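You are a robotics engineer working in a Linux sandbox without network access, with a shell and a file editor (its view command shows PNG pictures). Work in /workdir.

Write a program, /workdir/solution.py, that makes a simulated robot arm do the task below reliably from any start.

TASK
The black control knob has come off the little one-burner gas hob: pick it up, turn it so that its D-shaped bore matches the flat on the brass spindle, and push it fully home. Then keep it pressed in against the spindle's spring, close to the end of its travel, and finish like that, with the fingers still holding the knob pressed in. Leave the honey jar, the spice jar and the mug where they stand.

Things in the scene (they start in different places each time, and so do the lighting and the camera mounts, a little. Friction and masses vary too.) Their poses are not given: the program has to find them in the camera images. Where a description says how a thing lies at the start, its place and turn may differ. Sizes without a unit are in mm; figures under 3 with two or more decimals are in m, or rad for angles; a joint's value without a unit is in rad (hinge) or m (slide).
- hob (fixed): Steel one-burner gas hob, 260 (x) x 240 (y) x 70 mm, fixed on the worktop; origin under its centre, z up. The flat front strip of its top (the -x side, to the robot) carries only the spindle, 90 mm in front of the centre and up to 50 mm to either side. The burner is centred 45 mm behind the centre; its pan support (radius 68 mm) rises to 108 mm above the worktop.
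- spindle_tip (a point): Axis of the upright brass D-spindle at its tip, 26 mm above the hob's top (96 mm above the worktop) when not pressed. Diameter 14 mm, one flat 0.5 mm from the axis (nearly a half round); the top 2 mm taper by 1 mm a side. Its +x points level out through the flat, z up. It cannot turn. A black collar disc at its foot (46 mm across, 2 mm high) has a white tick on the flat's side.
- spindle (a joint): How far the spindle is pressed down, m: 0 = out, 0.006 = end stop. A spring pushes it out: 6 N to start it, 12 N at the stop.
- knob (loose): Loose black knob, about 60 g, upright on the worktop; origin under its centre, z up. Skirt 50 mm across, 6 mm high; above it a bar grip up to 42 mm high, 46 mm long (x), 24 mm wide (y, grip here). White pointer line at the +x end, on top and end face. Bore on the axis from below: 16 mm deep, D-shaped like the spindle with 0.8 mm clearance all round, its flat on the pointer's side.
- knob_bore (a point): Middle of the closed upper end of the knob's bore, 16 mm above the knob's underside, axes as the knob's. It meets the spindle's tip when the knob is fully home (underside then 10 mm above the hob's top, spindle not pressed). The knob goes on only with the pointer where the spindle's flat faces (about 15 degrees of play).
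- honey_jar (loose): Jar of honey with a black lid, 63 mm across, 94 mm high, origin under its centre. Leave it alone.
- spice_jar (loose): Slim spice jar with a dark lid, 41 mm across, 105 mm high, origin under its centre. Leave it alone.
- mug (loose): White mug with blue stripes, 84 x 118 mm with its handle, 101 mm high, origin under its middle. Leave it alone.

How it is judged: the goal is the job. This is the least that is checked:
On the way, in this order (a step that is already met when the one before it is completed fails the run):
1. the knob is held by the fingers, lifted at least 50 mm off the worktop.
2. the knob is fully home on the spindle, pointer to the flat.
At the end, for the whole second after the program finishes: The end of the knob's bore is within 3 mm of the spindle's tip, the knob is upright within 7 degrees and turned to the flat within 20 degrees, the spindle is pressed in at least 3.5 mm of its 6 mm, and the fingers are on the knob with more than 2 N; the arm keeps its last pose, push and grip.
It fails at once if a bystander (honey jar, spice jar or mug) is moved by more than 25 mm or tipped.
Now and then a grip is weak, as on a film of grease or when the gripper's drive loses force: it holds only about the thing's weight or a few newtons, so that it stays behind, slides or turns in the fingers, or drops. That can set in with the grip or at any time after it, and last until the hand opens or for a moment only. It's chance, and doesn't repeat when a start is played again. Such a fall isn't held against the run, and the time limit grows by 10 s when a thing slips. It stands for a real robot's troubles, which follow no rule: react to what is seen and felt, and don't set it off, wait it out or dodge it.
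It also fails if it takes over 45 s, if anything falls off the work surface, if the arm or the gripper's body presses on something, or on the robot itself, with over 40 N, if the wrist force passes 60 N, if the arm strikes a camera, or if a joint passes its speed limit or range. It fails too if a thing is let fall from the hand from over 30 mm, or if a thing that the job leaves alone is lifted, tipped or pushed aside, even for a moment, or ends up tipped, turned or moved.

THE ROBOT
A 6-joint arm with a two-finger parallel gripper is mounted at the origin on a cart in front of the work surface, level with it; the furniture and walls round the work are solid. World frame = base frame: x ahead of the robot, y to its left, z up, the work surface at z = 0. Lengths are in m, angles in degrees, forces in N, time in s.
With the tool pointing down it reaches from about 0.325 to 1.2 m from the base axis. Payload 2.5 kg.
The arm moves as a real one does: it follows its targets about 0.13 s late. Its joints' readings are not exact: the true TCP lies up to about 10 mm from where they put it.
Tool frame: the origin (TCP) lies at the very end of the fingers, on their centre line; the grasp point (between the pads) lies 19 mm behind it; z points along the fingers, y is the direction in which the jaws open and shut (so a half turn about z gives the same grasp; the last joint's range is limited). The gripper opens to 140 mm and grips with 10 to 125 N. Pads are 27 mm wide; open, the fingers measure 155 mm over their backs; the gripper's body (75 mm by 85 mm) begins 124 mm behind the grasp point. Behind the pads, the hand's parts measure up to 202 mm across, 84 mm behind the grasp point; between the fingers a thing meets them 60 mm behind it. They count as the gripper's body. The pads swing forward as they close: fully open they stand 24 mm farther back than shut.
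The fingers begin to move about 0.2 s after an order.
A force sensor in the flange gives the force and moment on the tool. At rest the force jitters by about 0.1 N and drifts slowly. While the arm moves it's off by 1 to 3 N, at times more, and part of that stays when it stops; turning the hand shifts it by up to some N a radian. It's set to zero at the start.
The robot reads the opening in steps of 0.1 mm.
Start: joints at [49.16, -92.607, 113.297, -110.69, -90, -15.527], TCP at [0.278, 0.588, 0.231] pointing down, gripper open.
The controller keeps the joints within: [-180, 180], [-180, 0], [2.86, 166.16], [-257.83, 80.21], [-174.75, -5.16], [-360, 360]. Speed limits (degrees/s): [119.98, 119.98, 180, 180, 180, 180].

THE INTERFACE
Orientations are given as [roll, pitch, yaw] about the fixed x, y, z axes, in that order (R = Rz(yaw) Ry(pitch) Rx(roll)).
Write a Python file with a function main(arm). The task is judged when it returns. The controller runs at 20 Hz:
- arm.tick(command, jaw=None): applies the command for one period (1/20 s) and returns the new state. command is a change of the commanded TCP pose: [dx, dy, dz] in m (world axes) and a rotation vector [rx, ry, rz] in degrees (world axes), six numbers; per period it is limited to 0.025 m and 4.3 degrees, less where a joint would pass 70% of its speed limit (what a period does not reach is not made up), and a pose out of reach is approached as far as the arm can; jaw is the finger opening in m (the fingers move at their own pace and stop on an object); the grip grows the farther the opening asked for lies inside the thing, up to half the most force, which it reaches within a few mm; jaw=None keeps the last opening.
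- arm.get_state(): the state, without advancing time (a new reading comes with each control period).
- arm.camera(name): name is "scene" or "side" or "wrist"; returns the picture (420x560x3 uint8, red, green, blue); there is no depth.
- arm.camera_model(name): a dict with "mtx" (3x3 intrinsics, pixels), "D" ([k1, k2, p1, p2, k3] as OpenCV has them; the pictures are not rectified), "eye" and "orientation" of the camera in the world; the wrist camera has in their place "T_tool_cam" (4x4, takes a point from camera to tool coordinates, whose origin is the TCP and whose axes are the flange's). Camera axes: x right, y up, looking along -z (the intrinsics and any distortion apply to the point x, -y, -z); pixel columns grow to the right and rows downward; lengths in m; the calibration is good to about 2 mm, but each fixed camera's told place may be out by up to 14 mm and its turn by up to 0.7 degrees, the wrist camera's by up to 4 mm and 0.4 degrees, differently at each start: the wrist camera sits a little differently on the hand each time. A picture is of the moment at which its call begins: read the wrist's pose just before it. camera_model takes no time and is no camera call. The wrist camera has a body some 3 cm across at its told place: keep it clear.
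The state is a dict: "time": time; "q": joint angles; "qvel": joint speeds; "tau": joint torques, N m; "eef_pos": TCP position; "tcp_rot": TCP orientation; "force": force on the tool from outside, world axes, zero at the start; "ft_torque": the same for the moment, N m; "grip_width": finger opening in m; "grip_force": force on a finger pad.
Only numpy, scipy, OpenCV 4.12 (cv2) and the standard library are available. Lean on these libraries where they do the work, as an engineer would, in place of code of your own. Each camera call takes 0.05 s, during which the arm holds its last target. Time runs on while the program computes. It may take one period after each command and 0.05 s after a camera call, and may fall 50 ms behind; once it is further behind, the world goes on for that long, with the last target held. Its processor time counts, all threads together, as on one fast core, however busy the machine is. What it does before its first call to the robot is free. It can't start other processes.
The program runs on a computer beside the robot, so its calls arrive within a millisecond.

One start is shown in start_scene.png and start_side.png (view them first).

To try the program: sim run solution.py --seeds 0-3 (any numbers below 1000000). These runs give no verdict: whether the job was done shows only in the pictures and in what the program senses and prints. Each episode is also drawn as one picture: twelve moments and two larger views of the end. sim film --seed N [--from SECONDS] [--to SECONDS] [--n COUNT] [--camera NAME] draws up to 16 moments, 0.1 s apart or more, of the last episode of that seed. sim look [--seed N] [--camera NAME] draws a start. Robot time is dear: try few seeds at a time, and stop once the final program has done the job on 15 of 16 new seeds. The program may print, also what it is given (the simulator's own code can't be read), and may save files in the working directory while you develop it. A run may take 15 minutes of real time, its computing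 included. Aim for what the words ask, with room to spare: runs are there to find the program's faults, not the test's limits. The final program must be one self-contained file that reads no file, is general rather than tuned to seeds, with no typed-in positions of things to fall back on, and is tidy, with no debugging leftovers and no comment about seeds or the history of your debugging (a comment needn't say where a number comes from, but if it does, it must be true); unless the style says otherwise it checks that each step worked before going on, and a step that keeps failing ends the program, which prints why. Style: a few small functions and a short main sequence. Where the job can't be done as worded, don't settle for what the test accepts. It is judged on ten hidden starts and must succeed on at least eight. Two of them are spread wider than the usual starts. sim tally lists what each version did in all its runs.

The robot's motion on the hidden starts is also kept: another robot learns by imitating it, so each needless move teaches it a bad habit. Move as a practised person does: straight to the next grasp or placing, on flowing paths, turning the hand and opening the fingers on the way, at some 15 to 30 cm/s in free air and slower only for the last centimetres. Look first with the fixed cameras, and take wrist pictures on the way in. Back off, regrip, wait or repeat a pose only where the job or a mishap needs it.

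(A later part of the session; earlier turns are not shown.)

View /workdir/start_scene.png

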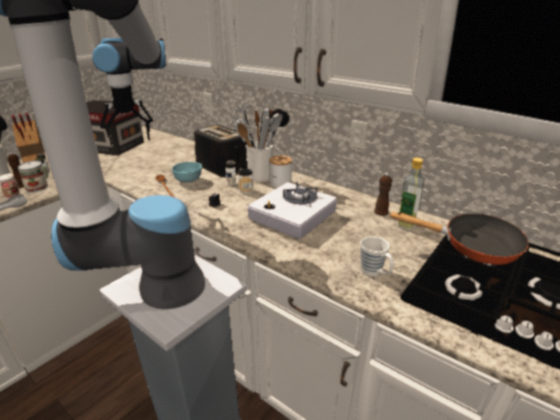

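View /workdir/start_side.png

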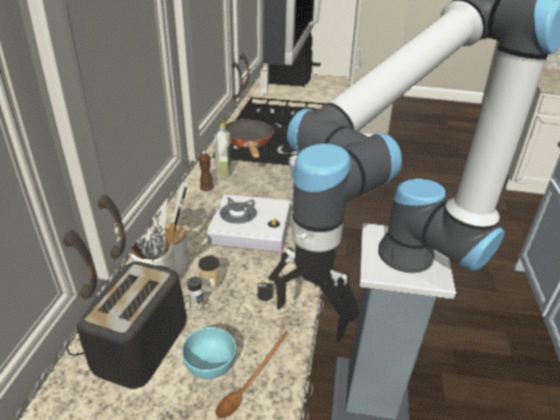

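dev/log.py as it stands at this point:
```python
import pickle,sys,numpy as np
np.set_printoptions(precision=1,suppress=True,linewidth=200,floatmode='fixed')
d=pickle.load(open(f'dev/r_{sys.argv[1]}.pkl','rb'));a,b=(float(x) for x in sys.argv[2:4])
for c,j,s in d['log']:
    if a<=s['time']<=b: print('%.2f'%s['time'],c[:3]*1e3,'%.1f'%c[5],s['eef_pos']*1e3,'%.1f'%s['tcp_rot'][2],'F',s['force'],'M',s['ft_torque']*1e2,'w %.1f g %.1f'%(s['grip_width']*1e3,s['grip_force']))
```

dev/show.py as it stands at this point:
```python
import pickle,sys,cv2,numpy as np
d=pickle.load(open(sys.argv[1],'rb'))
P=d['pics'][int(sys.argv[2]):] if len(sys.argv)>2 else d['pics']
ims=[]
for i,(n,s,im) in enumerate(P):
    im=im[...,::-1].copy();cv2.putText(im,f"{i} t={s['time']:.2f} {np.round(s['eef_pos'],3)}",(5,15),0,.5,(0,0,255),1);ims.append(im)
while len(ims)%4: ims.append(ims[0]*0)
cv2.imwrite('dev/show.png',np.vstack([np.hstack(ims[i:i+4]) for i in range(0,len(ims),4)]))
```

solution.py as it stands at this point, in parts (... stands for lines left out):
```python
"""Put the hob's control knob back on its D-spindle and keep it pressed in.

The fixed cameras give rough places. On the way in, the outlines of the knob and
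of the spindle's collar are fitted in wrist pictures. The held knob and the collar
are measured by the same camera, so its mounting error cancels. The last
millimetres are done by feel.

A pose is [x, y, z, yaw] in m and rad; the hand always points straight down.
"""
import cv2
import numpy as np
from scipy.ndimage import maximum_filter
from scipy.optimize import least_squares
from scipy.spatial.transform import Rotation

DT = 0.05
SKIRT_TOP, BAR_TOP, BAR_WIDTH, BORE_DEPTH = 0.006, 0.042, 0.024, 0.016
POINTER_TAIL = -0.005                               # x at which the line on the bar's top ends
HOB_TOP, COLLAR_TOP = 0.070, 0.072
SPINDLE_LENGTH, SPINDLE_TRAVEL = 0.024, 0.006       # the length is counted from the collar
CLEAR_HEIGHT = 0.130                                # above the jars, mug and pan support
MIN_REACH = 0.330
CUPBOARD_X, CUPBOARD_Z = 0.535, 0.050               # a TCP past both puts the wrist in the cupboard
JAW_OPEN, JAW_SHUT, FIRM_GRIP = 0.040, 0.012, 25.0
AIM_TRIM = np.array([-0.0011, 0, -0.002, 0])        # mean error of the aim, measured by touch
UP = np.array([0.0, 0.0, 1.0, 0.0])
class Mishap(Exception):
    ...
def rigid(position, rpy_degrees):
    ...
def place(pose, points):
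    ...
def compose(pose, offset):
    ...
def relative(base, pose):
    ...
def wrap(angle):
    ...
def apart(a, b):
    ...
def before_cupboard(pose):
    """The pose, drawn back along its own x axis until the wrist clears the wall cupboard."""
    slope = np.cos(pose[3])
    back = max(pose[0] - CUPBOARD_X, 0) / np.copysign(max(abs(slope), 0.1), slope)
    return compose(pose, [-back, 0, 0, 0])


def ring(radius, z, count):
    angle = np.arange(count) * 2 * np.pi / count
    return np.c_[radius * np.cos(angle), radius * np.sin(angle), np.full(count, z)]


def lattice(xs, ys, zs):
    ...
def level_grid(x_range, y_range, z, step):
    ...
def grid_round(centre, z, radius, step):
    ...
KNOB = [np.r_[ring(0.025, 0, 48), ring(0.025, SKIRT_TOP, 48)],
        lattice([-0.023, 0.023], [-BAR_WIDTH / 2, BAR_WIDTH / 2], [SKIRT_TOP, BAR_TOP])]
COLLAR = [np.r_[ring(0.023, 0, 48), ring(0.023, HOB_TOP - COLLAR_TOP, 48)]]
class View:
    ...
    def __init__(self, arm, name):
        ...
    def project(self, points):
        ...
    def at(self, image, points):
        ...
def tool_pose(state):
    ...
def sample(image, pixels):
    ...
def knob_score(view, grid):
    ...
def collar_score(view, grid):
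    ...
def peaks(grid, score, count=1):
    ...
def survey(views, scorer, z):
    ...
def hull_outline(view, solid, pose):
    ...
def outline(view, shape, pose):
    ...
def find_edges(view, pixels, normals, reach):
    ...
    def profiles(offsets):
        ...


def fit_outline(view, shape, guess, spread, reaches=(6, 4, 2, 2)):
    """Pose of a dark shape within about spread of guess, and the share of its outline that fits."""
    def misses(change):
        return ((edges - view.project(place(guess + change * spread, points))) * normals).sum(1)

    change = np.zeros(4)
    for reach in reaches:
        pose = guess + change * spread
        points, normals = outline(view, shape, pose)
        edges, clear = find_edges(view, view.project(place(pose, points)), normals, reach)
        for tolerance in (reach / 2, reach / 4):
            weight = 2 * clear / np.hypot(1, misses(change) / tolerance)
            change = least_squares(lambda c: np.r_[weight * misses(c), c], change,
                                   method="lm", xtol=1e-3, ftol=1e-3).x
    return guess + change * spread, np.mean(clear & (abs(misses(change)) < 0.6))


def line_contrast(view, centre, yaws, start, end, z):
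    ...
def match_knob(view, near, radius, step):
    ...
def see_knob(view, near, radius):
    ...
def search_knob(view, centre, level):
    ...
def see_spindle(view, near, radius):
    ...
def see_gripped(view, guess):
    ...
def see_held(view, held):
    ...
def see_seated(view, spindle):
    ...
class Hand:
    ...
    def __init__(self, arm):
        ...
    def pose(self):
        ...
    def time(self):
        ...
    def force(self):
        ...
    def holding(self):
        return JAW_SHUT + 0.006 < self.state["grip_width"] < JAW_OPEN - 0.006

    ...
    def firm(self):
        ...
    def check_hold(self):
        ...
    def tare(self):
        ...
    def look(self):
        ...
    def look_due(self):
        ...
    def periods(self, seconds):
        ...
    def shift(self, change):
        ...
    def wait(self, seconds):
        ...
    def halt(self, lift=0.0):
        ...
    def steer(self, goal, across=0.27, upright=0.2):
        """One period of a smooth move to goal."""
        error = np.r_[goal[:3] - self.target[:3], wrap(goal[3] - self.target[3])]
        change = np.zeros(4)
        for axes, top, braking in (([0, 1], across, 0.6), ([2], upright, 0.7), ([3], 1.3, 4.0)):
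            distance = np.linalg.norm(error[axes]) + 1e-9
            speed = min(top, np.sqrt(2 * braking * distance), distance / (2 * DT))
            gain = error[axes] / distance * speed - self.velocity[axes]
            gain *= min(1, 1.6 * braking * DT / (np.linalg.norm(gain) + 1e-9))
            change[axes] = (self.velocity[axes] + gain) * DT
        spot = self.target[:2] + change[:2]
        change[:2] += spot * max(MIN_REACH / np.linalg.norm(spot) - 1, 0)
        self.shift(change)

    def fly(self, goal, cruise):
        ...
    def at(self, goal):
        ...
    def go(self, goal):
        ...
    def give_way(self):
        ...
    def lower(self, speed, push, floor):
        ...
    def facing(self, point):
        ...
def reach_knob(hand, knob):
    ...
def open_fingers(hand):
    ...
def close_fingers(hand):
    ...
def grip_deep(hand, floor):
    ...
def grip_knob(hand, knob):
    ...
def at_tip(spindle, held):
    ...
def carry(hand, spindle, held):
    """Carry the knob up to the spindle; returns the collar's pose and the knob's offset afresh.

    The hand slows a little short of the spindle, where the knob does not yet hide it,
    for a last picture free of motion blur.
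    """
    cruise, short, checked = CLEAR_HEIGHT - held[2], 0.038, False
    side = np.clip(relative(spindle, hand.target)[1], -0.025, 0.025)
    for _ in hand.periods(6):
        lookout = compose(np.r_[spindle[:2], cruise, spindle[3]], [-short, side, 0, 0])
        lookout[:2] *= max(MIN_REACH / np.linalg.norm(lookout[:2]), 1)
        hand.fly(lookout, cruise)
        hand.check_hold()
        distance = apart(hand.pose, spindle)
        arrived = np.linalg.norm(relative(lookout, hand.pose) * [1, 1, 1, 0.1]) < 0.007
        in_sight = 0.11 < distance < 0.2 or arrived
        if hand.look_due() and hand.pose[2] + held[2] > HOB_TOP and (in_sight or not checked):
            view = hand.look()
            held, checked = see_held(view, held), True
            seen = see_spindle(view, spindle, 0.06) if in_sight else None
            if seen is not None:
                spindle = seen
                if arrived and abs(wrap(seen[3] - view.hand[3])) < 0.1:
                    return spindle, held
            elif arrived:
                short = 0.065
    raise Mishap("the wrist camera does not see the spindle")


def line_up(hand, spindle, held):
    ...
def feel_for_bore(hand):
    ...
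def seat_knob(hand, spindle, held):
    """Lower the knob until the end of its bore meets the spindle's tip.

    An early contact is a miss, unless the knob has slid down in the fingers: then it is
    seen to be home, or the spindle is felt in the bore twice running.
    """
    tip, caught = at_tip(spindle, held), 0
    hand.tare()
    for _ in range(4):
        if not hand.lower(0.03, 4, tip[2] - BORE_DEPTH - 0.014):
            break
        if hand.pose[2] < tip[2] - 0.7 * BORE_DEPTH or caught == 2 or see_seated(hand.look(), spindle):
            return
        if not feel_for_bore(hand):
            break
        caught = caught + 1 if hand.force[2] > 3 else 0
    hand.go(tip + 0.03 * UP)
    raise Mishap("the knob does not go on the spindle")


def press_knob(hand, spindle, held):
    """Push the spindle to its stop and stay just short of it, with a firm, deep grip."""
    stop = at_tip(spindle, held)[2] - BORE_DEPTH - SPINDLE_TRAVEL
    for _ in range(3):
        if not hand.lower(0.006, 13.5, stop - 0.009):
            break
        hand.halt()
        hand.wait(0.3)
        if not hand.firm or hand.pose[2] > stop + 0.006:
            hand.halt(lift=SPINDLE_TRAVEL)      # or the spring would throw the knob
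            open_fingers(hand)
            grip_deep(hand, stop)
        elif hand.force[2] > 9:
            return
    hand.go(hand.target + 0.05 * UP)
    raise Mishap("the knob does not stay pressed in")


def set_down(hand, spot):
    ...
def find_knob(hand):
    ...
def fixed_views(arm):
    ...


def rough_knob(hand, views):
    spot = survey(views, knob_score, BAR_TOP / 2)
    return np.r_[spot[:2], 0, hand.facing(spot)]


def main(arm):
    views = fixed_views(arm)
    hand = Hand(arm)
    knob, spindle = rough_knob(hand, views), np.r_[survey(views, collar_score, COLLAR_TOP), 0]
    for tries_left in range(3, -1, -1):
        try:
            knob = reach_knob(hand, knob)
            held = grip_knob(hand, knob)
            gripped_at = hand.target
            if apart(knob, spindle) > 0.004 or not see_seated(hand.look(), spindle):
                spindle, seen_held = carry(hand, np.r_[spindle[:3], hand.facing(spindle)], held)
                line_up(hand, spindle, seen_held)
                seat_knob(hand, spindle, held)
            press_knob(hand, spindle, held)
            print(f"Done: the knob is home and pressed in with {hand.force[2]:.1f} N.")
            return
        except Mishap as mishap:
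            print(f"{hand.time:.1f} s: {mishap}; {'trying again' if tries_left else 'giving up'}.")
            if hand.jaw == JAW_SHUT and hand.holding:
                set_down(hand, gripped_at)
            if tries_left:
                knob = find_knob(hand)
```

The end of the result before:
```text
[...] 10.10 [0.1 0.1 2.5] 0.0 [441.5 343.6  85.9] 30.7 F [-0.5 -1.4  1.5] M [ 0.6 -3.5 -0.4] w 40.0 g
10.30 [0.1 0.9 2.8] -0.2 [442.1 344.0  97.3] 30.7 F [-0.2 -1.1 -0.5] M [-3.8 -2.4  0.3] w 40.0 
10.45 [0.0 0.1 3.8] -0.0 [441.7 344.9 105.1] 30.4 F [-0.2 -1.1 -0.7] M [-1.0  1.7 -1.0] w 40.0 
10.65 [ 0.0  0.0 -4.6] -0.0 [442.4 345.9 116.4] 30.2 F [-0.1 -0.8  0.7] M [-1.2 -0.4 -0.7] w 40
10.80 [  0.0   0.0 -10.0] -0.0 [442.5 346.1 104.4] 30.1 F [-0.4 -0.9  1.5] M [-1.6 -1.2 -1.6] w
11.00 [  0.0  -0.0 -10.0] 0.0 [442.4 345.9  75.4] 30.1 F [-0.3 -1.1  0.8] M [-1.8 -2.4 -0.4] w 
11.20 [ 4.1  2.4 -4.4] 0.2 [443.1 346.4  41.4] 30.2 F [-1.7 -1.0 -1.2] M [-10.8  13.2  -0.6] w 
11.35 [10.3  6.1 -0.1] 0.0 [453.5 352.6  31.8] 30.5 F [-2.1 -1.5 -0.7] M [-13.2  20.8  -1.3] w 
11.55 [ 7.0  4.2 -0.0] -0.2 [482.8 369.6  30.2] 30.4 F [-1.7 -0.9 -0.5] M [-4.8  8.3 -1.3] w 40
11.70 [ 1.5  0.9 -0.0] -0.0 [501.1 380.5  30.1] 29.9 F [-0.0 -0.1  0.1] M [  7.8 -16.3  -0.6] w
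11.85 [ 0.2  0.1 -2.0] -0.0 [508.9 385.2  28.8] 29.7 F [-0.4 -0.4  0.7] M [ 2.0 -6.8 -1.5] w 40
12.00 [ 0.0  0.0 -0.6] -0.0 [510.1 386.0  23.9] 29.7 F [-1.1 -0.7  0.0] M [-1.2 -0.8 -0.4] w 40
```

```bash
cd /workdir; python3 - <<'E'
s=open('solution.py').read()
def sub(a,b):
    global s
    assert a in s,a
    s=s.replace(a,b)
sub("hand.force[2] > 9:","hand.force[2] > 8:")
sub("A pose is [x, y, z, yaw] in m and rad; the hand always points straight down.","A pose is [x, y, z, yaw] in m and rad; the hand always points straight down.\n`held` is the knob's pose relative to the hand, `spindle` the pose of the collar's top.")
i=s.index('def main(arm)')
s=s[:i]+'''def already_seated(hand, knob, spindle):
    """Whether a dropped knob, now gripped again, had fallen home on the spindle."""
    return apart(knob, spindle) < 0.004 and see_seated(hand.look(), spindle)


def main(arm):
    views = fixed_views(arm)
    hand = Hand(arm)
    knob = rough_knob(hand, views)
    spindle = np.r_[survey(views, collar_score, COLLAR_TOP), 0]
    gripped_at = None
    for tries_left in reversed(range(TRIES)):
        try:
            knob = reach_knob(hand, knob)
            held = grip_knob(hand, knob)
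            gripped_at = hand.target
            if not already_seated(hand, knob, spindle):
                spindle, held_now = carry(hand, spindle, held)
                line_up(hand, spindle, held_now)
                seat_knob(hand, spindle, held)
            press_knob(hand, spindle, held)
            print(f"Done: the knob is home and pressed in with {hand.force[2]:.1f} N.")
            return
        except Mishap as mishap:
            print(f"{hand.time:.1f} s: {mishap}; {'trying again' if tries_left else 'giving up'}.")
            if hand.holding:
                set_down(hand, gripped_at)
            if tries_left:
                knob = find_knob(hand)
'''
sub("    cruise, short, checked =","    spindle = np.r_[spindle[:3], hand.facing(spindle)]\n    cruise, short, checked =")
sub("DT = 0.05\n","DT = 0.05\nTRIES = 4\n")
sub("return JAW_SHUT + 0.006 < self.state[\"grip_width\"] < JAW_OPEN - 0.006","return self.jaw == JAW_SHUT and self.state[\"grip_width\"] > JAW_SHUT + 0.006")
sub('''            change = np.zeros(4)
''' if False else "def ring(radius","def ring(radius")
sub('''        if hand.pose[2] < tip[2] - 0.7 * BORE_DEPTH or caught == 2 or see_seated(hand.look(), spindle):''','''        deep = hand.pose[2] < tip[2] - 0.7 * BORE_DEPTH
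        if deep or caught == 2 or see_seated(hand.look(), spindle):''')
open('solution.py','w').write(s)
E
awk 'length>100' solution.py; wc -l solution.py; sed -n '1,30p;300,700p' solution.py; python3 dev/log.py 3344 18.1 19
```

```text
666 solution.py
"""Put the hob's control knob back on its D-spindle and keep it pressed in.

The fixed cameras give rough places. On the way in, the outlines of the knob and
of the spindle's collar are fitted in wrist pictures. The held knob and the collar
are measured by the same camera, so its mounting error cancels. The last
millimetres are done by feel.

A pose is [x, y, z, yaw] in m and rad; the hand always points straight down.
`held` is the knob's pose relative to the hand, `spindle` the pose of the collar's top.
"""
import cv2
import numpy as np
from scipy.ndimage import maximum_filter
from scipy.optimize import least_squares
from scipy.spatial.transform import Rotation

DT = 0.05
TRIES = 4
SKIRT_TOP, BAR_TOP, BAR_WIDTH, BORE_DEPTH = 0.006, 0.042, 0.024, 0.016
POINTER_TAIL = -0.005                               # x at which the line on the bar's top ends
HOB_TOP, COLLAR_TOP = 0.070, 0.072
SPINDLE_LENGTH, SPINDLE_TRAVEL = 0.024, 0.006       # the length is counted from the collar
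CLEAR_HEIGHT = 0.130                                # above the jars, mug and pan support
MIN_REACH = 0.330
CUPBOARD_X, CUPBOARD_Z = 0.535, 0.050               # a TCP past both puts the wrist in the cupboard
JAW_OPEN, JAW_SHUT, FIRM_GRIP = 0.040, 0.012, 25.0
AIM_TRIM = np.array([-0.0011, 0, -0.002, 0])        # mean error of the aim, measured by touch
UP = np.array([0.0, 0.0, 1.0, 0.0])


            return relative(view.hand, pose)
    raise Mishap("the knob has shifted in the fingers")


def see_seated(view, spindle):
    """Whether the picture shows the gripped knob all the way down on the spindle."""
    home = spindle + (SPINDLE_LENGTH - BORE_DEPTH - SPINDLE_TRAVEL / 2) * UP
    pose = see_gripped(view, np.r_[home[:3], view.hand[3]])
    return pose is not None and pose[2] < home[2] + 0.006


# ------------------------------------------------------------------ motion

class Hand:
    """Keeps the commanded pose and steers it with limited speed and acceleration."""

    def __init__(self, arm):
        self.arm, self.state = arm, arm.get_state()
        self.target, self.velocity = self.pose, np.zeros(4)
        self.jaw, self.last_look = None, self.time
        self.forces, self.zero = [self.state["force"]], np.zeros(3)

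    @property
    def pose(self):
        return tool_pose(self.state)

    @property
    def time(self):
        return self.state["time"]

    @property
    def force(self):
        return self.state["force"] - self.zero

    @property
    def holding(self):
        return self.jaw == JAW_SHUT and self.state["grip_width"] > JAW_SHUT + 0.006

    @property
    def firm(self):
        return (abs(self.state["grip_width"] - BAR_WIDTH) < 0.004
                and self.state["grip_force"] > FIRM_GRIP)

    def check_hold(self):
        if not self.holding:
            raise Mishap("the knob has slipped out of the fingers")

    def tare(self):
        self.zero = np.mean(self.forces[-3:], 0)

    def look(self):
        self.last_look = self.time
        return View(self.arm, "wrist")

    def look_due(self):
        return self.time > self.last_look + 0.27

    def periods(self, seconds):
        """Repeats a loop's body for at most this long."""
        end = self.time + seconds
        while self.time < end - DT / 2:
            yield

    def shift(self, change):
        """Move the target by [dx, dy, dz, dyaw] in one control period."""
        self.velocity = change / DT
        self.target = self.target + change
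        self.state = self.arm.tick([*change[:3], 0, 0, np.degrees(change[3])], self.jaw)
        self.forces.append(self.state["force"])

    def wait(self, seconds):
        for _ in self.periods(seconds):
            self.shift(np.zeros(4))

    def halt(self, lift=0.0):
        """Stop a descent at the height the lagging arm has reached, or lift above that."""
        self.shift((self.pose[2] + lift - self.target[2]) * UP)
        self.velocity = np.zeros(4)

    def steer(self, goal, across=0.27, upright=0.2):
        """One period of a smooth move to goal."""
        error = np.r_[goal[:3] - self.target[:3], wrap(goal[3] - self.target[3])]
        change = np.zeros(4)
        for axes, top, braking in (([0, 1], across, 0.6), ([2], upright, 0.7), ([3], 1.3, 4.0)):
            distance = np.linalg.norm(error[axes]) + 1e-9
            speed = min(top, np.sqrt(2 * braking * distance), distance / (2 * DT))
            gain = error[axes] / distance * speed - self.velocity[axes]
            gain *= min(1, 1.6 * braking * DT / (np.linalg.norm(gain) + 1e-9))
            change[axes] = (self.velocity[axes] + gain) * DT
        spot = self.target[:2] + change[:2]
        change[:2] += spot * max(MIN_REACH / np.linalg.norm(spot) - 1, 0)
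        self.shift(change)

    def fly(self, goal, cruise):
        """One period of an arch to goal: up to the cruise height, across, and down from above.

        Under the wall cupboard the hand goes in and out low, along the knob's bar.
        """
        if max(self.target[2], goal[2]) > CUPBOARD_Z:
            goal = before_cupboard(goal)
        if goal[0] > CUPBOARD_X + 0.001:
            cruise = CUPBOARD_Z - 0.02
        elif self.target[0] > CUPBOARD_X + 0.002 and self.target[2] < CUPBOARD_Z:
            goal, cruise = compose(before_cupboard(self.target), [-0.01, 0, 0, 0]), 0
            goal[2] = CUPBOARD_Z - 0.015
        off = apart(self.target, goal) + 0.03 * abs(wrap(goal[3] - self.target[3]))
        height = min(max(cruise, goal[2]), goal[2] + 4 * off)
        pace = np.clip((self.target[2] - height + 0.07) / 0.06, 0, 1)
        self.steer(np.r_[goal[:2], height, goal[3]], across=0.27 * pace)

    def at(self, goal):
        return np.linalg.norm(self.target[:3] - goal[:3]) < 0.003

    def go(self, goal):
        for _ in self.periods(3):
            if self.at(goal):
                return
            self.fly(goal, goal[2])

    def give_way(self):
        """The small sideways step that eases the side force."""
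        side = np.linalg.norm(self.force[:2]) + 1e-9
        return np.r_[self.force[:2] / side * np.clip(4e-5 * (side - 1), 0, 0.0004), 0, 0]

    def lower(self, speed, push, floor):
        """Go down, giving way sideways, until the push is felt; False if floor comes first."""
        while self.force[2] < push:
            if self.target[2] < floor:
                return False
            self.shift(self.give_way() - speed * DT * UP)
        return True

    def facing(self, point):
        """The nearest yaw at which the fingers do not hide point from the wrist camera."""
        heading = np.arctan2(point[1] - self.target[1], point[0] - self.target[0])
        return heading + np.clip(wrap(self.target[3] - heading), -1.35, 1.35)


# ------------------------------------------------------------------- steps

def reach_knob(hand, knob):
    """Bring the open fingers down round the bar, looking on the way; returns the knob's pose."""
    hand.jaw, seen_from, misses = JAW_OPEN, np.inf, 0
    for _ in hand.periods(5):
        distance = np.linalg.norm(hand.pose[:3] - knob[:3])
        turned = abs(wrap(knob[3] - hand.target[3])) < 0.3
        if hand.look_due() and turned and 0.06 < distance < 0.3:
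            view = hand.look()
            seen = see_knob(view, knob, 0.04 if seen_from > 0.2 else 0.008)
            if seen is None and seen_from > 0.2:
                seen = search_knob(view, knob, knob[2])
            if seen is not None:
                knob, seen_from = seen, np.linalg.norm(view.hand[:3] - seen[:3])
            elif distance < 0.16 and (misses := misses + 1) > 3:
                break
        goal = knob + (SKIRT_TOP + 0.008 if seen_from < 0.16 else 0.11) * UP
        hand.fly(goal, max(knob[2] + 0.06, CLEAR_HEIGHT - 0.02) + 0.3 * apart(hand.target, knob))
        if hand.target[2] < knob[2] + SKIRT_TOP + 0.009:
            return knob
    raise Mishap("the wrist camera sees no upright knob")


def open_fingers(hand):
    hand.jaw = JAW_OPEN
    hand.wait(0.4)


def close_fingers(hand):
    """Close on the bar, once more if the grip is not firm."""
    for _ in range(2):
        hand.jaw = JAW_SHUT
        for _ in hand.periods(0.7):
            hand.wait(DT)
            if hand.firm:
                hand.wait(DT)
                return
        open_fingers(hand)
    raise Mishap("no firm grip on the knob's bar")


def grip_deep(hand, floor):
    """Lower the open fingers to the skirt and close them just above it, so that they can push."""
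    if not hand.lower(0.012, 4, floor):
        raise Mishap("the fingertips did not meet the knob's skirt")
    hand.halt(lift=0.0013)      # the pads swing forward as they close
    close_fingers(hand)


def grip_knob(hand, knob):
    """Grip the standing knob; returns its offset in the hand."""
    for _ in range(3):
        hand.steer(knob, upright=0.012)
    hand.tare()
    grip_deep(hand, knob[2] - 0.006)
    return np.r_[relative(hand.pose, knob)[:3], 0]


def at_tip(spindle, held):
    """The hand's pose that puts the mouth of the bore on the spindle's tip."""
    return compose(spindle, SPINDLE_LENGTH * UP - held + AIM_TRIM)


def carry(hand, spindle, held):
    """Carry the knob up to the spindle; returns the collar's pose and the knob's offset afresh.

    The hand slows a little short of the spindle, where the knob does not yet hide it,
    for a last picture free of motion blur.
    """
    spindle = np.r_[spindle[:3], hand.facing(spindle)]
    cruise, short, checked = CLEAR_HEIGHT - held[2], 0.038, False
    side = np.clip(relative(spindle, hand.target)[1], -0.025, 0.025)
    for _ in hand.periods(6):
        lookout = compose(np.r_[spindle[:2], cruise, spindle[3]], [-short, side, 0, 0])
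        lookout[:2] *= max(MIN_REACH / np.linalg.norm(lookout[:2]), 1)
        hand.fly(lookout, cruise)
        hand.check_hold()
        distance = apart(hand.pose, spindle)
        arrived = np.linalg.norm(relative(lookout, hand.pose) * [1, 1, 1, 0.1]) < 0.007
        in_sight = 0.11 < distance < 0.2 or arrived
        if hand.look_due() and hand.pose[2] + held[2] > HOB_TOP and (in_sight or not checked):
            view = hand.look()
            held, checked = see_held(view, held), True
            seen = see_spindle(view, spindle, 0.06) if in_sight else None
            if seen is not None:
                spindle = seen
                if arrived and abs(wrap(seen[3] - view.hand[3])) < 0.1:
                    return spindle, held
            elif arrived:
                short = 0.065
    raise Mishap("the wrist camera does not see the spindle")


def line_up(hand, spindle, held):
    """Bring the mouth of the bore just over the spindle's tip."""
    goal = at_tip(spindle, held) + 0.006 * UP
    for _ in hand.periods(2):
        hand.steer(goal + 0.3 * apart(hand.target, goal) * UP)
        hand.check_hold()
        if apart(hand.target, goal) < 0.0003:
            return
    raise Mishap("the spindle is out of reach")


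def feel_for_bore(hand):
    """Spiral over the pressed spindle until it springs into the bore or holds the knob sideways."""
    for _ in range(3):
        hand.shift(hand.give_way())
    centre, angle = hand.target, 1.0
    while (radius := 0.0012 * angle / (2 * np.pi)) < 0.005:
        if hand.force[2] < 3 or np.linalg.norm(hand.force[:2]) > 10:
            hand.shift(np.r_[hand.pose[:2] - hand.target[:2], 0, 0])
            return True
        angle += min(0.0005 / radius, 0.8)
        hand.shift(centre + [radius * np.cos(angle), radius * np.sin(angle), 0, 0] - hand.target)
    return False


def seat_knob(hand, spindle, held):
    """Lower the knob until the end of its bore meets the spindle's tip.

    An early contact is a miss, unless the knob has slid down in the fingers: then it is
    seen to be home, or the spindle is felt in the bore twice running.
    """
    tip, caught = at_tip(spindle, held), 0
    hand.tare()
    for _ in range(4):
        if not hand.lower(0.03, 4, tip[2] - BORE_DEPTH - 0.014):
            break
        deep = hand.pose[2] < tip[2] - 0.7 * BORE_DEPTH
        if deep or caught == 2 or see_seated(hand.look(), spindle):
            return
        if not feel_for_bore(hand):
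            break
        caught = caught + 1 if hand.force[2] > 3 else 0
    hand.go(tip + 0.03 * UP)
    raise Mishap("the knob does not go on the spindle")


def press_knob(hand, spindle, held):
    """Push the spindle to its stop and stay just short of it, with a firm, deep grip."""
    stop = at_tip(spindle, held)[2] - BORE_DEPTH - SPINDLE_TRAVEL
    for _ in range(3):
        if not hand.lower(0.006, 13.5, stop - 0.009):
            break
        hand.halt()
        hand.wait(0.3)
        if not hand.firm or hand.pose[2] > stop + 0.006:
            hand.halt(lift=SPINDLE_TRAVEL)      # or the spring would throw the knob
            open_fingers(hand)
            grip_deep(hand, stop)
        elif hand.force[2] > 8:
            return
    hand.go(hand.target + 0.05 * UP)
    raise Mishap("the knob does not stay pressed in")


def set_down(hand, spot):
    """Stand a badly held knob on the spot from which the hand took it."""
    above = spot + 0.03 * UP
    for _ in hand.periods(5):
        if hand.at(above) or not hand.holding:
            break
        hand.fly(above, CLEAR_HEIGHT + 0.03)
    if hand.holding:
        for _ in range(4):
            hand.steer(spot, upright=0.018)
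        hand.tare()
        hand.lower(0.018, 4, spot[2] - 0.003)
    hand.halt()


def find_knob(hand):
    """Open the hand and look for the knob, first below it, on the worktop or on the hob."""
    lost_at = hand.pose
    if hand.holding:
        open_fingers(hand)
    hand.jaw = JAW_OPEN
    for back, height in ((0, lost_at[2] + 0.05), (0.08, 0.2)):
        vantage = np.r_[place(lost_at, [-back, 0, 0])[:2], max(height, 0.1), lost_at[3]]
        hand.go(before_cupboard(vantage))
        hand.wait(0.1)
        view = hand.look()
        for level in (0, HOB_TOP):
            knob = search_knob(view, lost_at, level + 0.005)
            if knob is not None:
                return knob
    return rough_knob(hand, fixed_views(hand.arm))


def fixed_views(arm):
    return [View(arm, name) for name in ("scene", "side")]


def rough_knob(hand, views):
    spot = survey(views, knob_score, BAR_TOP / 2)
    return np.r_[spot[:2], 0, hand.facing(spot)]


def already_seated(hand, knob, spindle):
    """Whether a dropped knob, now gripped again, had fallen home on the spindle."""
    return apart(knob, spindle) < 0.004 and see_seated(hand.look(), spindle)


def main(arm):
    views = fixed_views(arm)
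    hand = Hand(arm)
    knob = rough_knob(hand, views)
    spindle = np.r_[survey(views, collar_score, COLLAR_TOP), 0]
    gripped_at = None
    for tries_left in reversed(range(TRIES)):
        try:
            knob = reach_knob(hand, knob)
            held = grip_knob(hand, knob)
            gripped_at = hand.target
            if not already_seated(hand, knob, spindle):
                spindle, held_now = carry(hand, spindle, held)
                line_up(hand, spindle, held_now)
                seat_knob(hand, spindle, held)
            press_knob(hand, spindle, held)
            print(f"Done: the knob is home and pressed in with {hand.force[2]:.1f} N.")
            return
        except Mishap as mishap:
            print(f"{hand.time:.1f} s: {mishap}; {'trying again' if tries_left else 'giving up'}.")
            if hand.holding:
                set_down(hand, gripped_at)
            if tries_left:
                knob = find_knob(hand)
18.10 [-0.0  0.0 -0.3] 0.0 [463.4 -75.5  86.2] -32.6 F [-3.6 -1.3 10.6] M [-1.0 48.5  1.7] w 23.2 g 30.5
18.15 [-0.0  0.0 -0.3] 0.0 [463.4 -75.5  85.9] -32.6 F [-3.5 -1.2 11.0] M [-2.2 47.5  2.0] w 23.2 g 30.5
18.20 [-0.0  0.0 -0.3] 0.0 [463.4 -75.5  85.7] -32.6 F [-4.3 -0.5 15.2] M [18.0 83.5  2.0] w 23.2 g 32.2
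18.25 [0.0 0.0 1.4] 0.0 [463.6 -75.6  85.6] -32.6 F [-4.8 -0.5 17.6] M [24.4 95.9  1.5] w 23.4 g 31.6
18.30 [0.0 0.0 0.0] 0.0 [463.5 -75.6  85.8] -32.6 F [-2.1 -1.7 10.6] M [-26.1   3.2   1.9] w 23.4 g 28.4
18.35 [0.0 0.0 0.0] 0.0 [463.5 -75.6  86.1] -32.6 F [-2.6 -1.8 10.6] M [-20.8  12.9   1.9] w 23.4 g 28.4
18.40 [0.0 0.0 0.0] 0.0 [463.5 -75.6  86.3] -32.6 F [-2.3 -1.5 10.3] M [-25.2   5.3   1.4] w 23.4 g 28.2
18.45 [0.0 0.0 0.0] 0.0 [463.5 -75.6  86.4] -32.6 F [-2.0 -1.9 10.1] M [-30.7  -5.4   1.5] w 23.4 g 28.1
18.50 [0.0 0.0 0.0] 0.0 [463.5 -75.6  86.5] -32.6 F [-1.9 -1.9 10.2] M [-30.6  -5.7   1.6] w 23.4 g 28.0
18.55 [0.0 0.0 0.0] 0.0 [463.5 -75.6  86.5] -32.6 F [-2.0 -1.8 10.0] M [-31.1  -8.0   1.0] w 23.4 g 28.0
```

```bash
cd /workdir; python3 - <<'E'
s=open('solution.py').read()
a="        deep = hand.pose[2] < tip[2]"
s=s.replace(a,"        hand.check_hold()\n"+a)
open('solution.py','w').write(s)
E
sim run solution.py --seeds 2000-2007 2>&1 | grep -v printed
```

```text
seed 2000: ran (9.85 s)
  peaks (forces smoothed over 0.04 s; joint_speed as a share of its limit): {'wrist_N': 20.64, 'joint_speed': 0.4}
    Done: the knob is home and pressed in with 10.9 N.
seed 2001: ran (9.6 s)
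  peaks (forces smoothed over 0.04 s; joint_speed as a share of its limit): {'wrist_N': 21.5, 'joint_speed': 0.41}
    Done: the knob is home and pressed in with 11.2 N.
seed 2002: ran (9.75 s)
  peaks (forces smoothed over 0.04 s; joint_speed as a share of its limit): {'wrist_N': 16.95, 'joint_speed': 0.4}
    Done: the knob is home and pressed in with 11.1 N.
seed 2003: ran (9.1 s)
  peaks (forces smoothed over 0.04 s; joint_speed as a share of its limit): {'wrist_N': 21.16, 'joint_speed': 0.38}
    Done: the knob is home and pressed in with 11.5 N.
seed 2004: ran (9.95 s)
  peaks (forces smoothed over 0.04 s; joint_speed as a share of its limit): {'wrist_N': 18.07, 'joint_speed': 0.41}
    Done: the knob is home and pressed in with 11.5 N.
seed 2005: ran (9.6 s)
  peaks (forces smoothed over 0.04 s; joint_speed as a share of its limit): {'wrist_N': 18.4, 'joint_speed': 0.41}
    Done: the knob is home and pressed in with 10.7 N.
seed 2006: ran (9.9 s)
  peaks (forces smoothed over 0.04 s; joint_speed as a share of its limit): {'wrist_N': 18.1, 'joint_speed': 0.4}
    Done: the knob is home and pressed in with 11.3 N.
seed 2007: ran (9.5 s)
  peaks (forces smoothed over 0.04 s; joint_speed as a share of its limit): {'wrist_N': 20.23, 'joint_speed': 0.41}
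    Done: the knob is home and pressed in with 11.5 N.
seed 2000 drawn, picture: /workdir/pics/film_41_2000.png
seed 2001 drawn, picture: /workdir/pics/film_41_2001.png
seed 2002 drawn, picture: /workdir/pics/film_41_2002.png
seed 2003 drawn, picture: /workdir/pics/film_41_2003.png
seed 2004 drawn, picture: /workdir/pics/film_41_2004.png
seed 2005 drawn, picture: /workdir/pics/film_41_2005.png
seed 2006 drawn, picture: /workdir/pics/film_41_2006.png
seed 2007 drawn, picture: /workdir/pics/film_41_2007.png
8 run
```

```bash
cd /workdir; sim run solution.py --seeds 2008-2015 2>&1 | grep -v -e printed -e drawn; python3 - <<'E'
import cv2,glob,numpy as np
o=[]
for s in range(2000,2016):
    im=cv2.imread(glob.glob(f'pics/film_*_{s}.png')[0])
    a=cv2.resize(im[860:1020,235:395],(250,250),interpolation=cv2.INTER_CUBIC);a=(255*(a/255)**.6).astype(np.uint8)
    b=cv2.resize(im[820:1070,770:1020],(250,250));cv2.putText(a,str(s),(4,18),0,.6,(0,0,255),2);o.append(np.hstack([a,b]))
cv2.imwrite('dev/show.png',np.vstack([np.hstack(o[i:i+4]) for i in range(0,16,4)]))
E
sim tally | tail -30
```

View /workdir/dev/show.png

```text
seed 2008: ran (9.35 s)
  peaks (forces smoothed over 0.04 s; joint_speed as a share of its limit): {'wrist_N': 26.86, 'joint_speed': 0.4}
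    Done: the knob is home and pressed in with 10.9 N.
seed 2009: ran (9.75 s)
  peaks (forces smoothed over 0.04 s; joint_speed as a share of its limit): {'wrist_N': 17.66, 'joint_speed': 0.4}
    Done: the knob is home and pressed in with 11.6 N.
seed 2010: ran (9.2 s)
  peaks (forces smoothed over 0.04 s; joint_speed as a share of its limit): {'wrist_N': 26.64, 'joint_speed': 0.36}
    Done: the knob is home and pressed in with 11.5 N.
seed 2011: ran (9.7 s)
  peaks (forces smoothed over 0.04 s; joint_speed as a share of its limit): {'wrist_N': 18.5, 'joint_speed': 0.37}
    Done: the knob is home and pressed in with 11.4 N.
seed 2012: ran (9.4 s)
  peaks (forces smoothed over 0.04 s; joint_speed as a share of its limit): {'wrist_N': 18.73, 'joint_speed': 0.3}
    Done: the knob is home and pressed in with 10.9 N.
seed 2013: ran (9.7 s)
  peaks (forces smoothed over 0.04 s; joint_speed as a share of its limit): {'wrist_N': 19.52, 'joint_speed': 0.52}
    Done: the knob is home and pressed in with 11.1 N.
seed 2014: ran (9.1 s)
  peaks (forces smoothed over 0.04 s; joint_speed as a share of its limit): {'wrist_N': 21.53, 'joint_speed': 0.41}
    Done: the knob is home and pressed in with 11.3 N.
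seed 2015: ran (10.05 s)
  peaks (forces smoothed over 0.04 s; joint_speed as a share of its limit): {'wrist_N': 18.55, 'joint_speed': 0.46}
    Done: the knob is home and pressed in with 10.7 N.
8 run
versions 1-3: 3 runs
version 4, dev/truth.py: 4 runs, on seeds 0-3; peak wrist force 29 N, highest fall 0 mm, largest shift of a thing to be left alone 0 mm
version 5, dev/truth.py: 11 runs, on seeds 10-11,13-14,16,20,26,29,46; peak wrist force 33 N, highest fall 0 mm, largest shift of a thing to be left alone 0 mm
version 6, dev/probe2.py: 1 runs, on seeds 20; peak wrist force 2 N, highest fall 0 mm, largest shift of a thing to be left alone 0 mm
version 7, dev/rec.py: 6 runs, on seeds 46,100-104; peak wrist force 22 N, highest fall 0 mm, largest shift of a thing to be left alone 0 mm
version 8, dev/f_drop.py: 1 runs, on seeds 105; peak wrist force 21 N, highest fall 103 mm, largest shift of a thing to be left alone 0 mm
version 9, dev/f_hob.py: 1 runs, on seeds 106; peak wrist force 17 N, highest fall 34 mm, largest shift of a thing to be left alone 0 mm
version 10, dev/f_slide.py: 1 runs, on seeds 107; peak wrist force 24 N, highest fall 1 mm, largest shift of a thing to be left alone 0 mm
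version 11, dev/f_tip.py: 2 runs, on seeds 108; peak wrist force 20 N, highest fall 3 mm, largest shift of a thing to be left alone 0 mm
version 12, dev/f_miss.py: 1 runs, on seeds 109; peak wrist force 23 N, highest fall 0 mm, largest shift of a thing to be left alone 0 mm
version 13, dev/f_cup.py: 1 runs, on seeds 104; peak wrist force 30 N, highest fall 0 mm, largest shift of a thing to be left alone 0 mm
version 14, dev/f_tip2.py: 1 runs, on seeds 110; peak wrist force 21 N, highest fall 12 mm, largest shift of a thing to be left alone 0 mm
version 15, solution.py as it stands: 16 runs, on seeds 2000-2015; peak wrist force 27 N, highest fall 0 mm, largest shift of a thing to be left alone 0 mm
```

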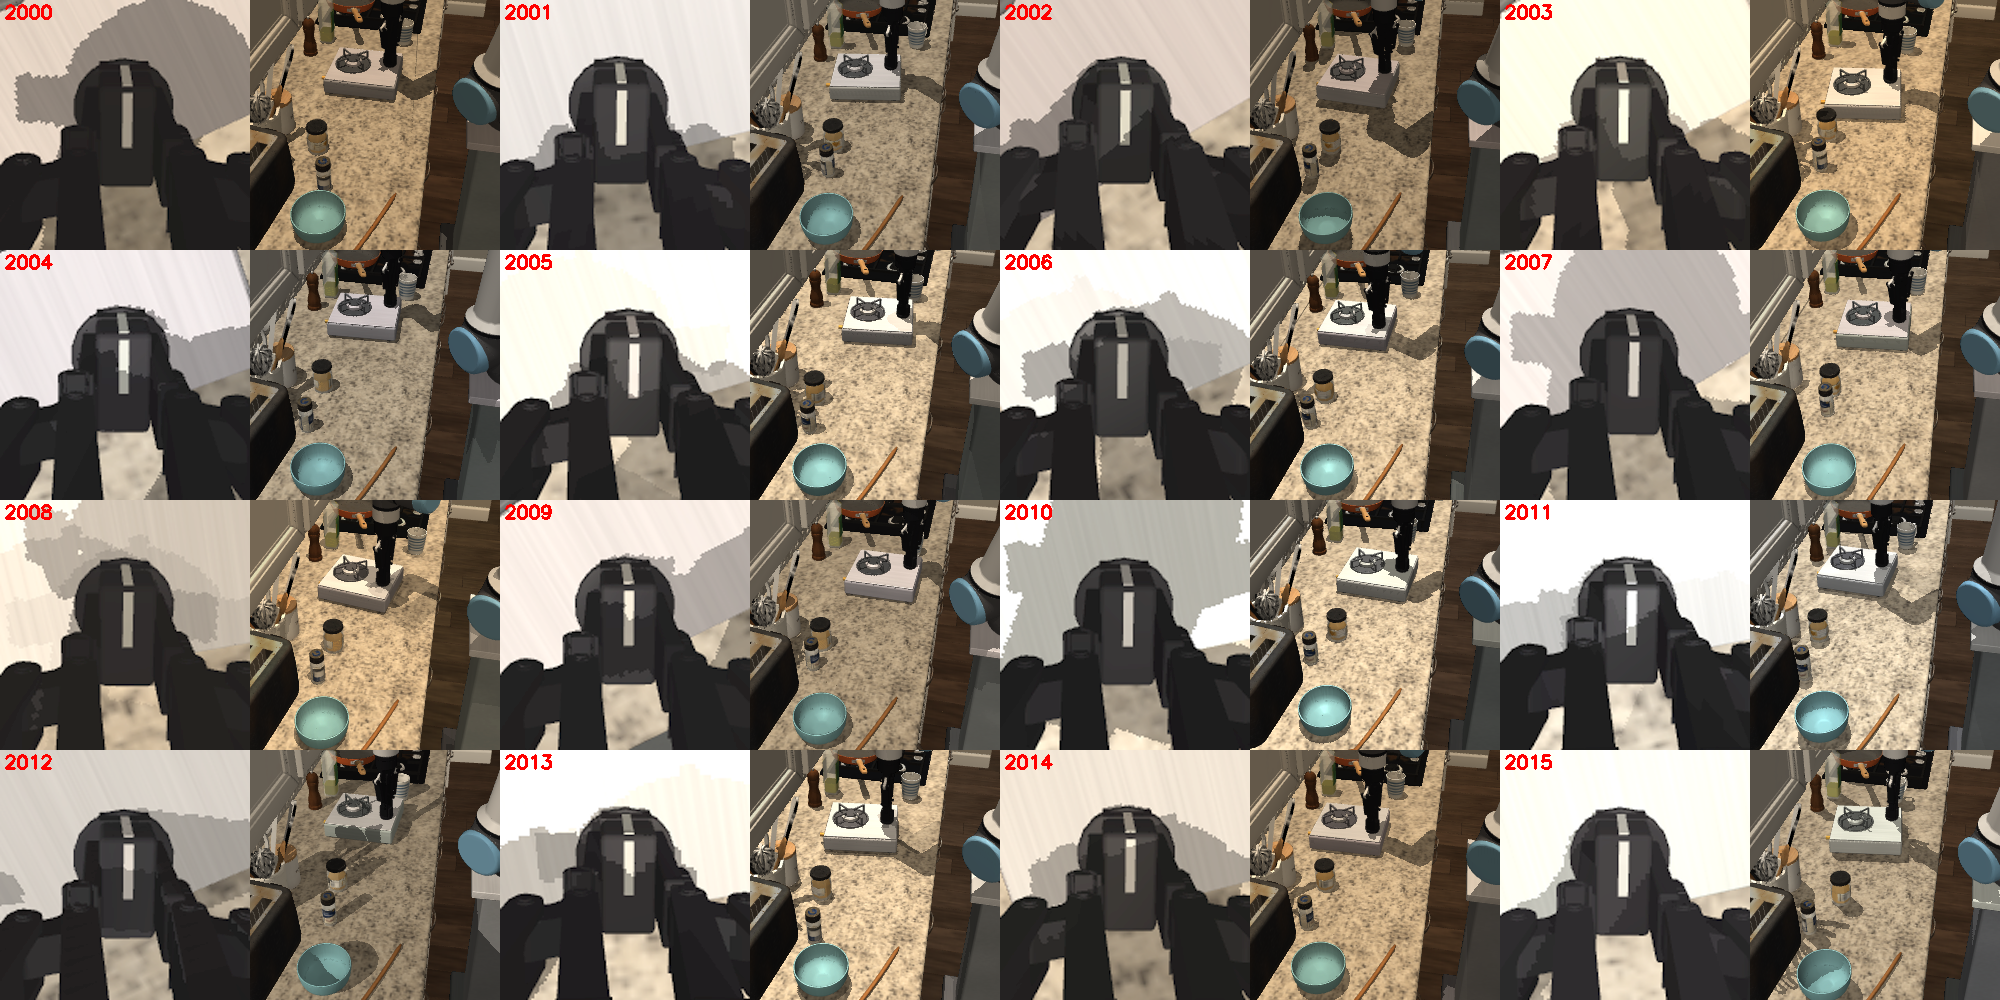

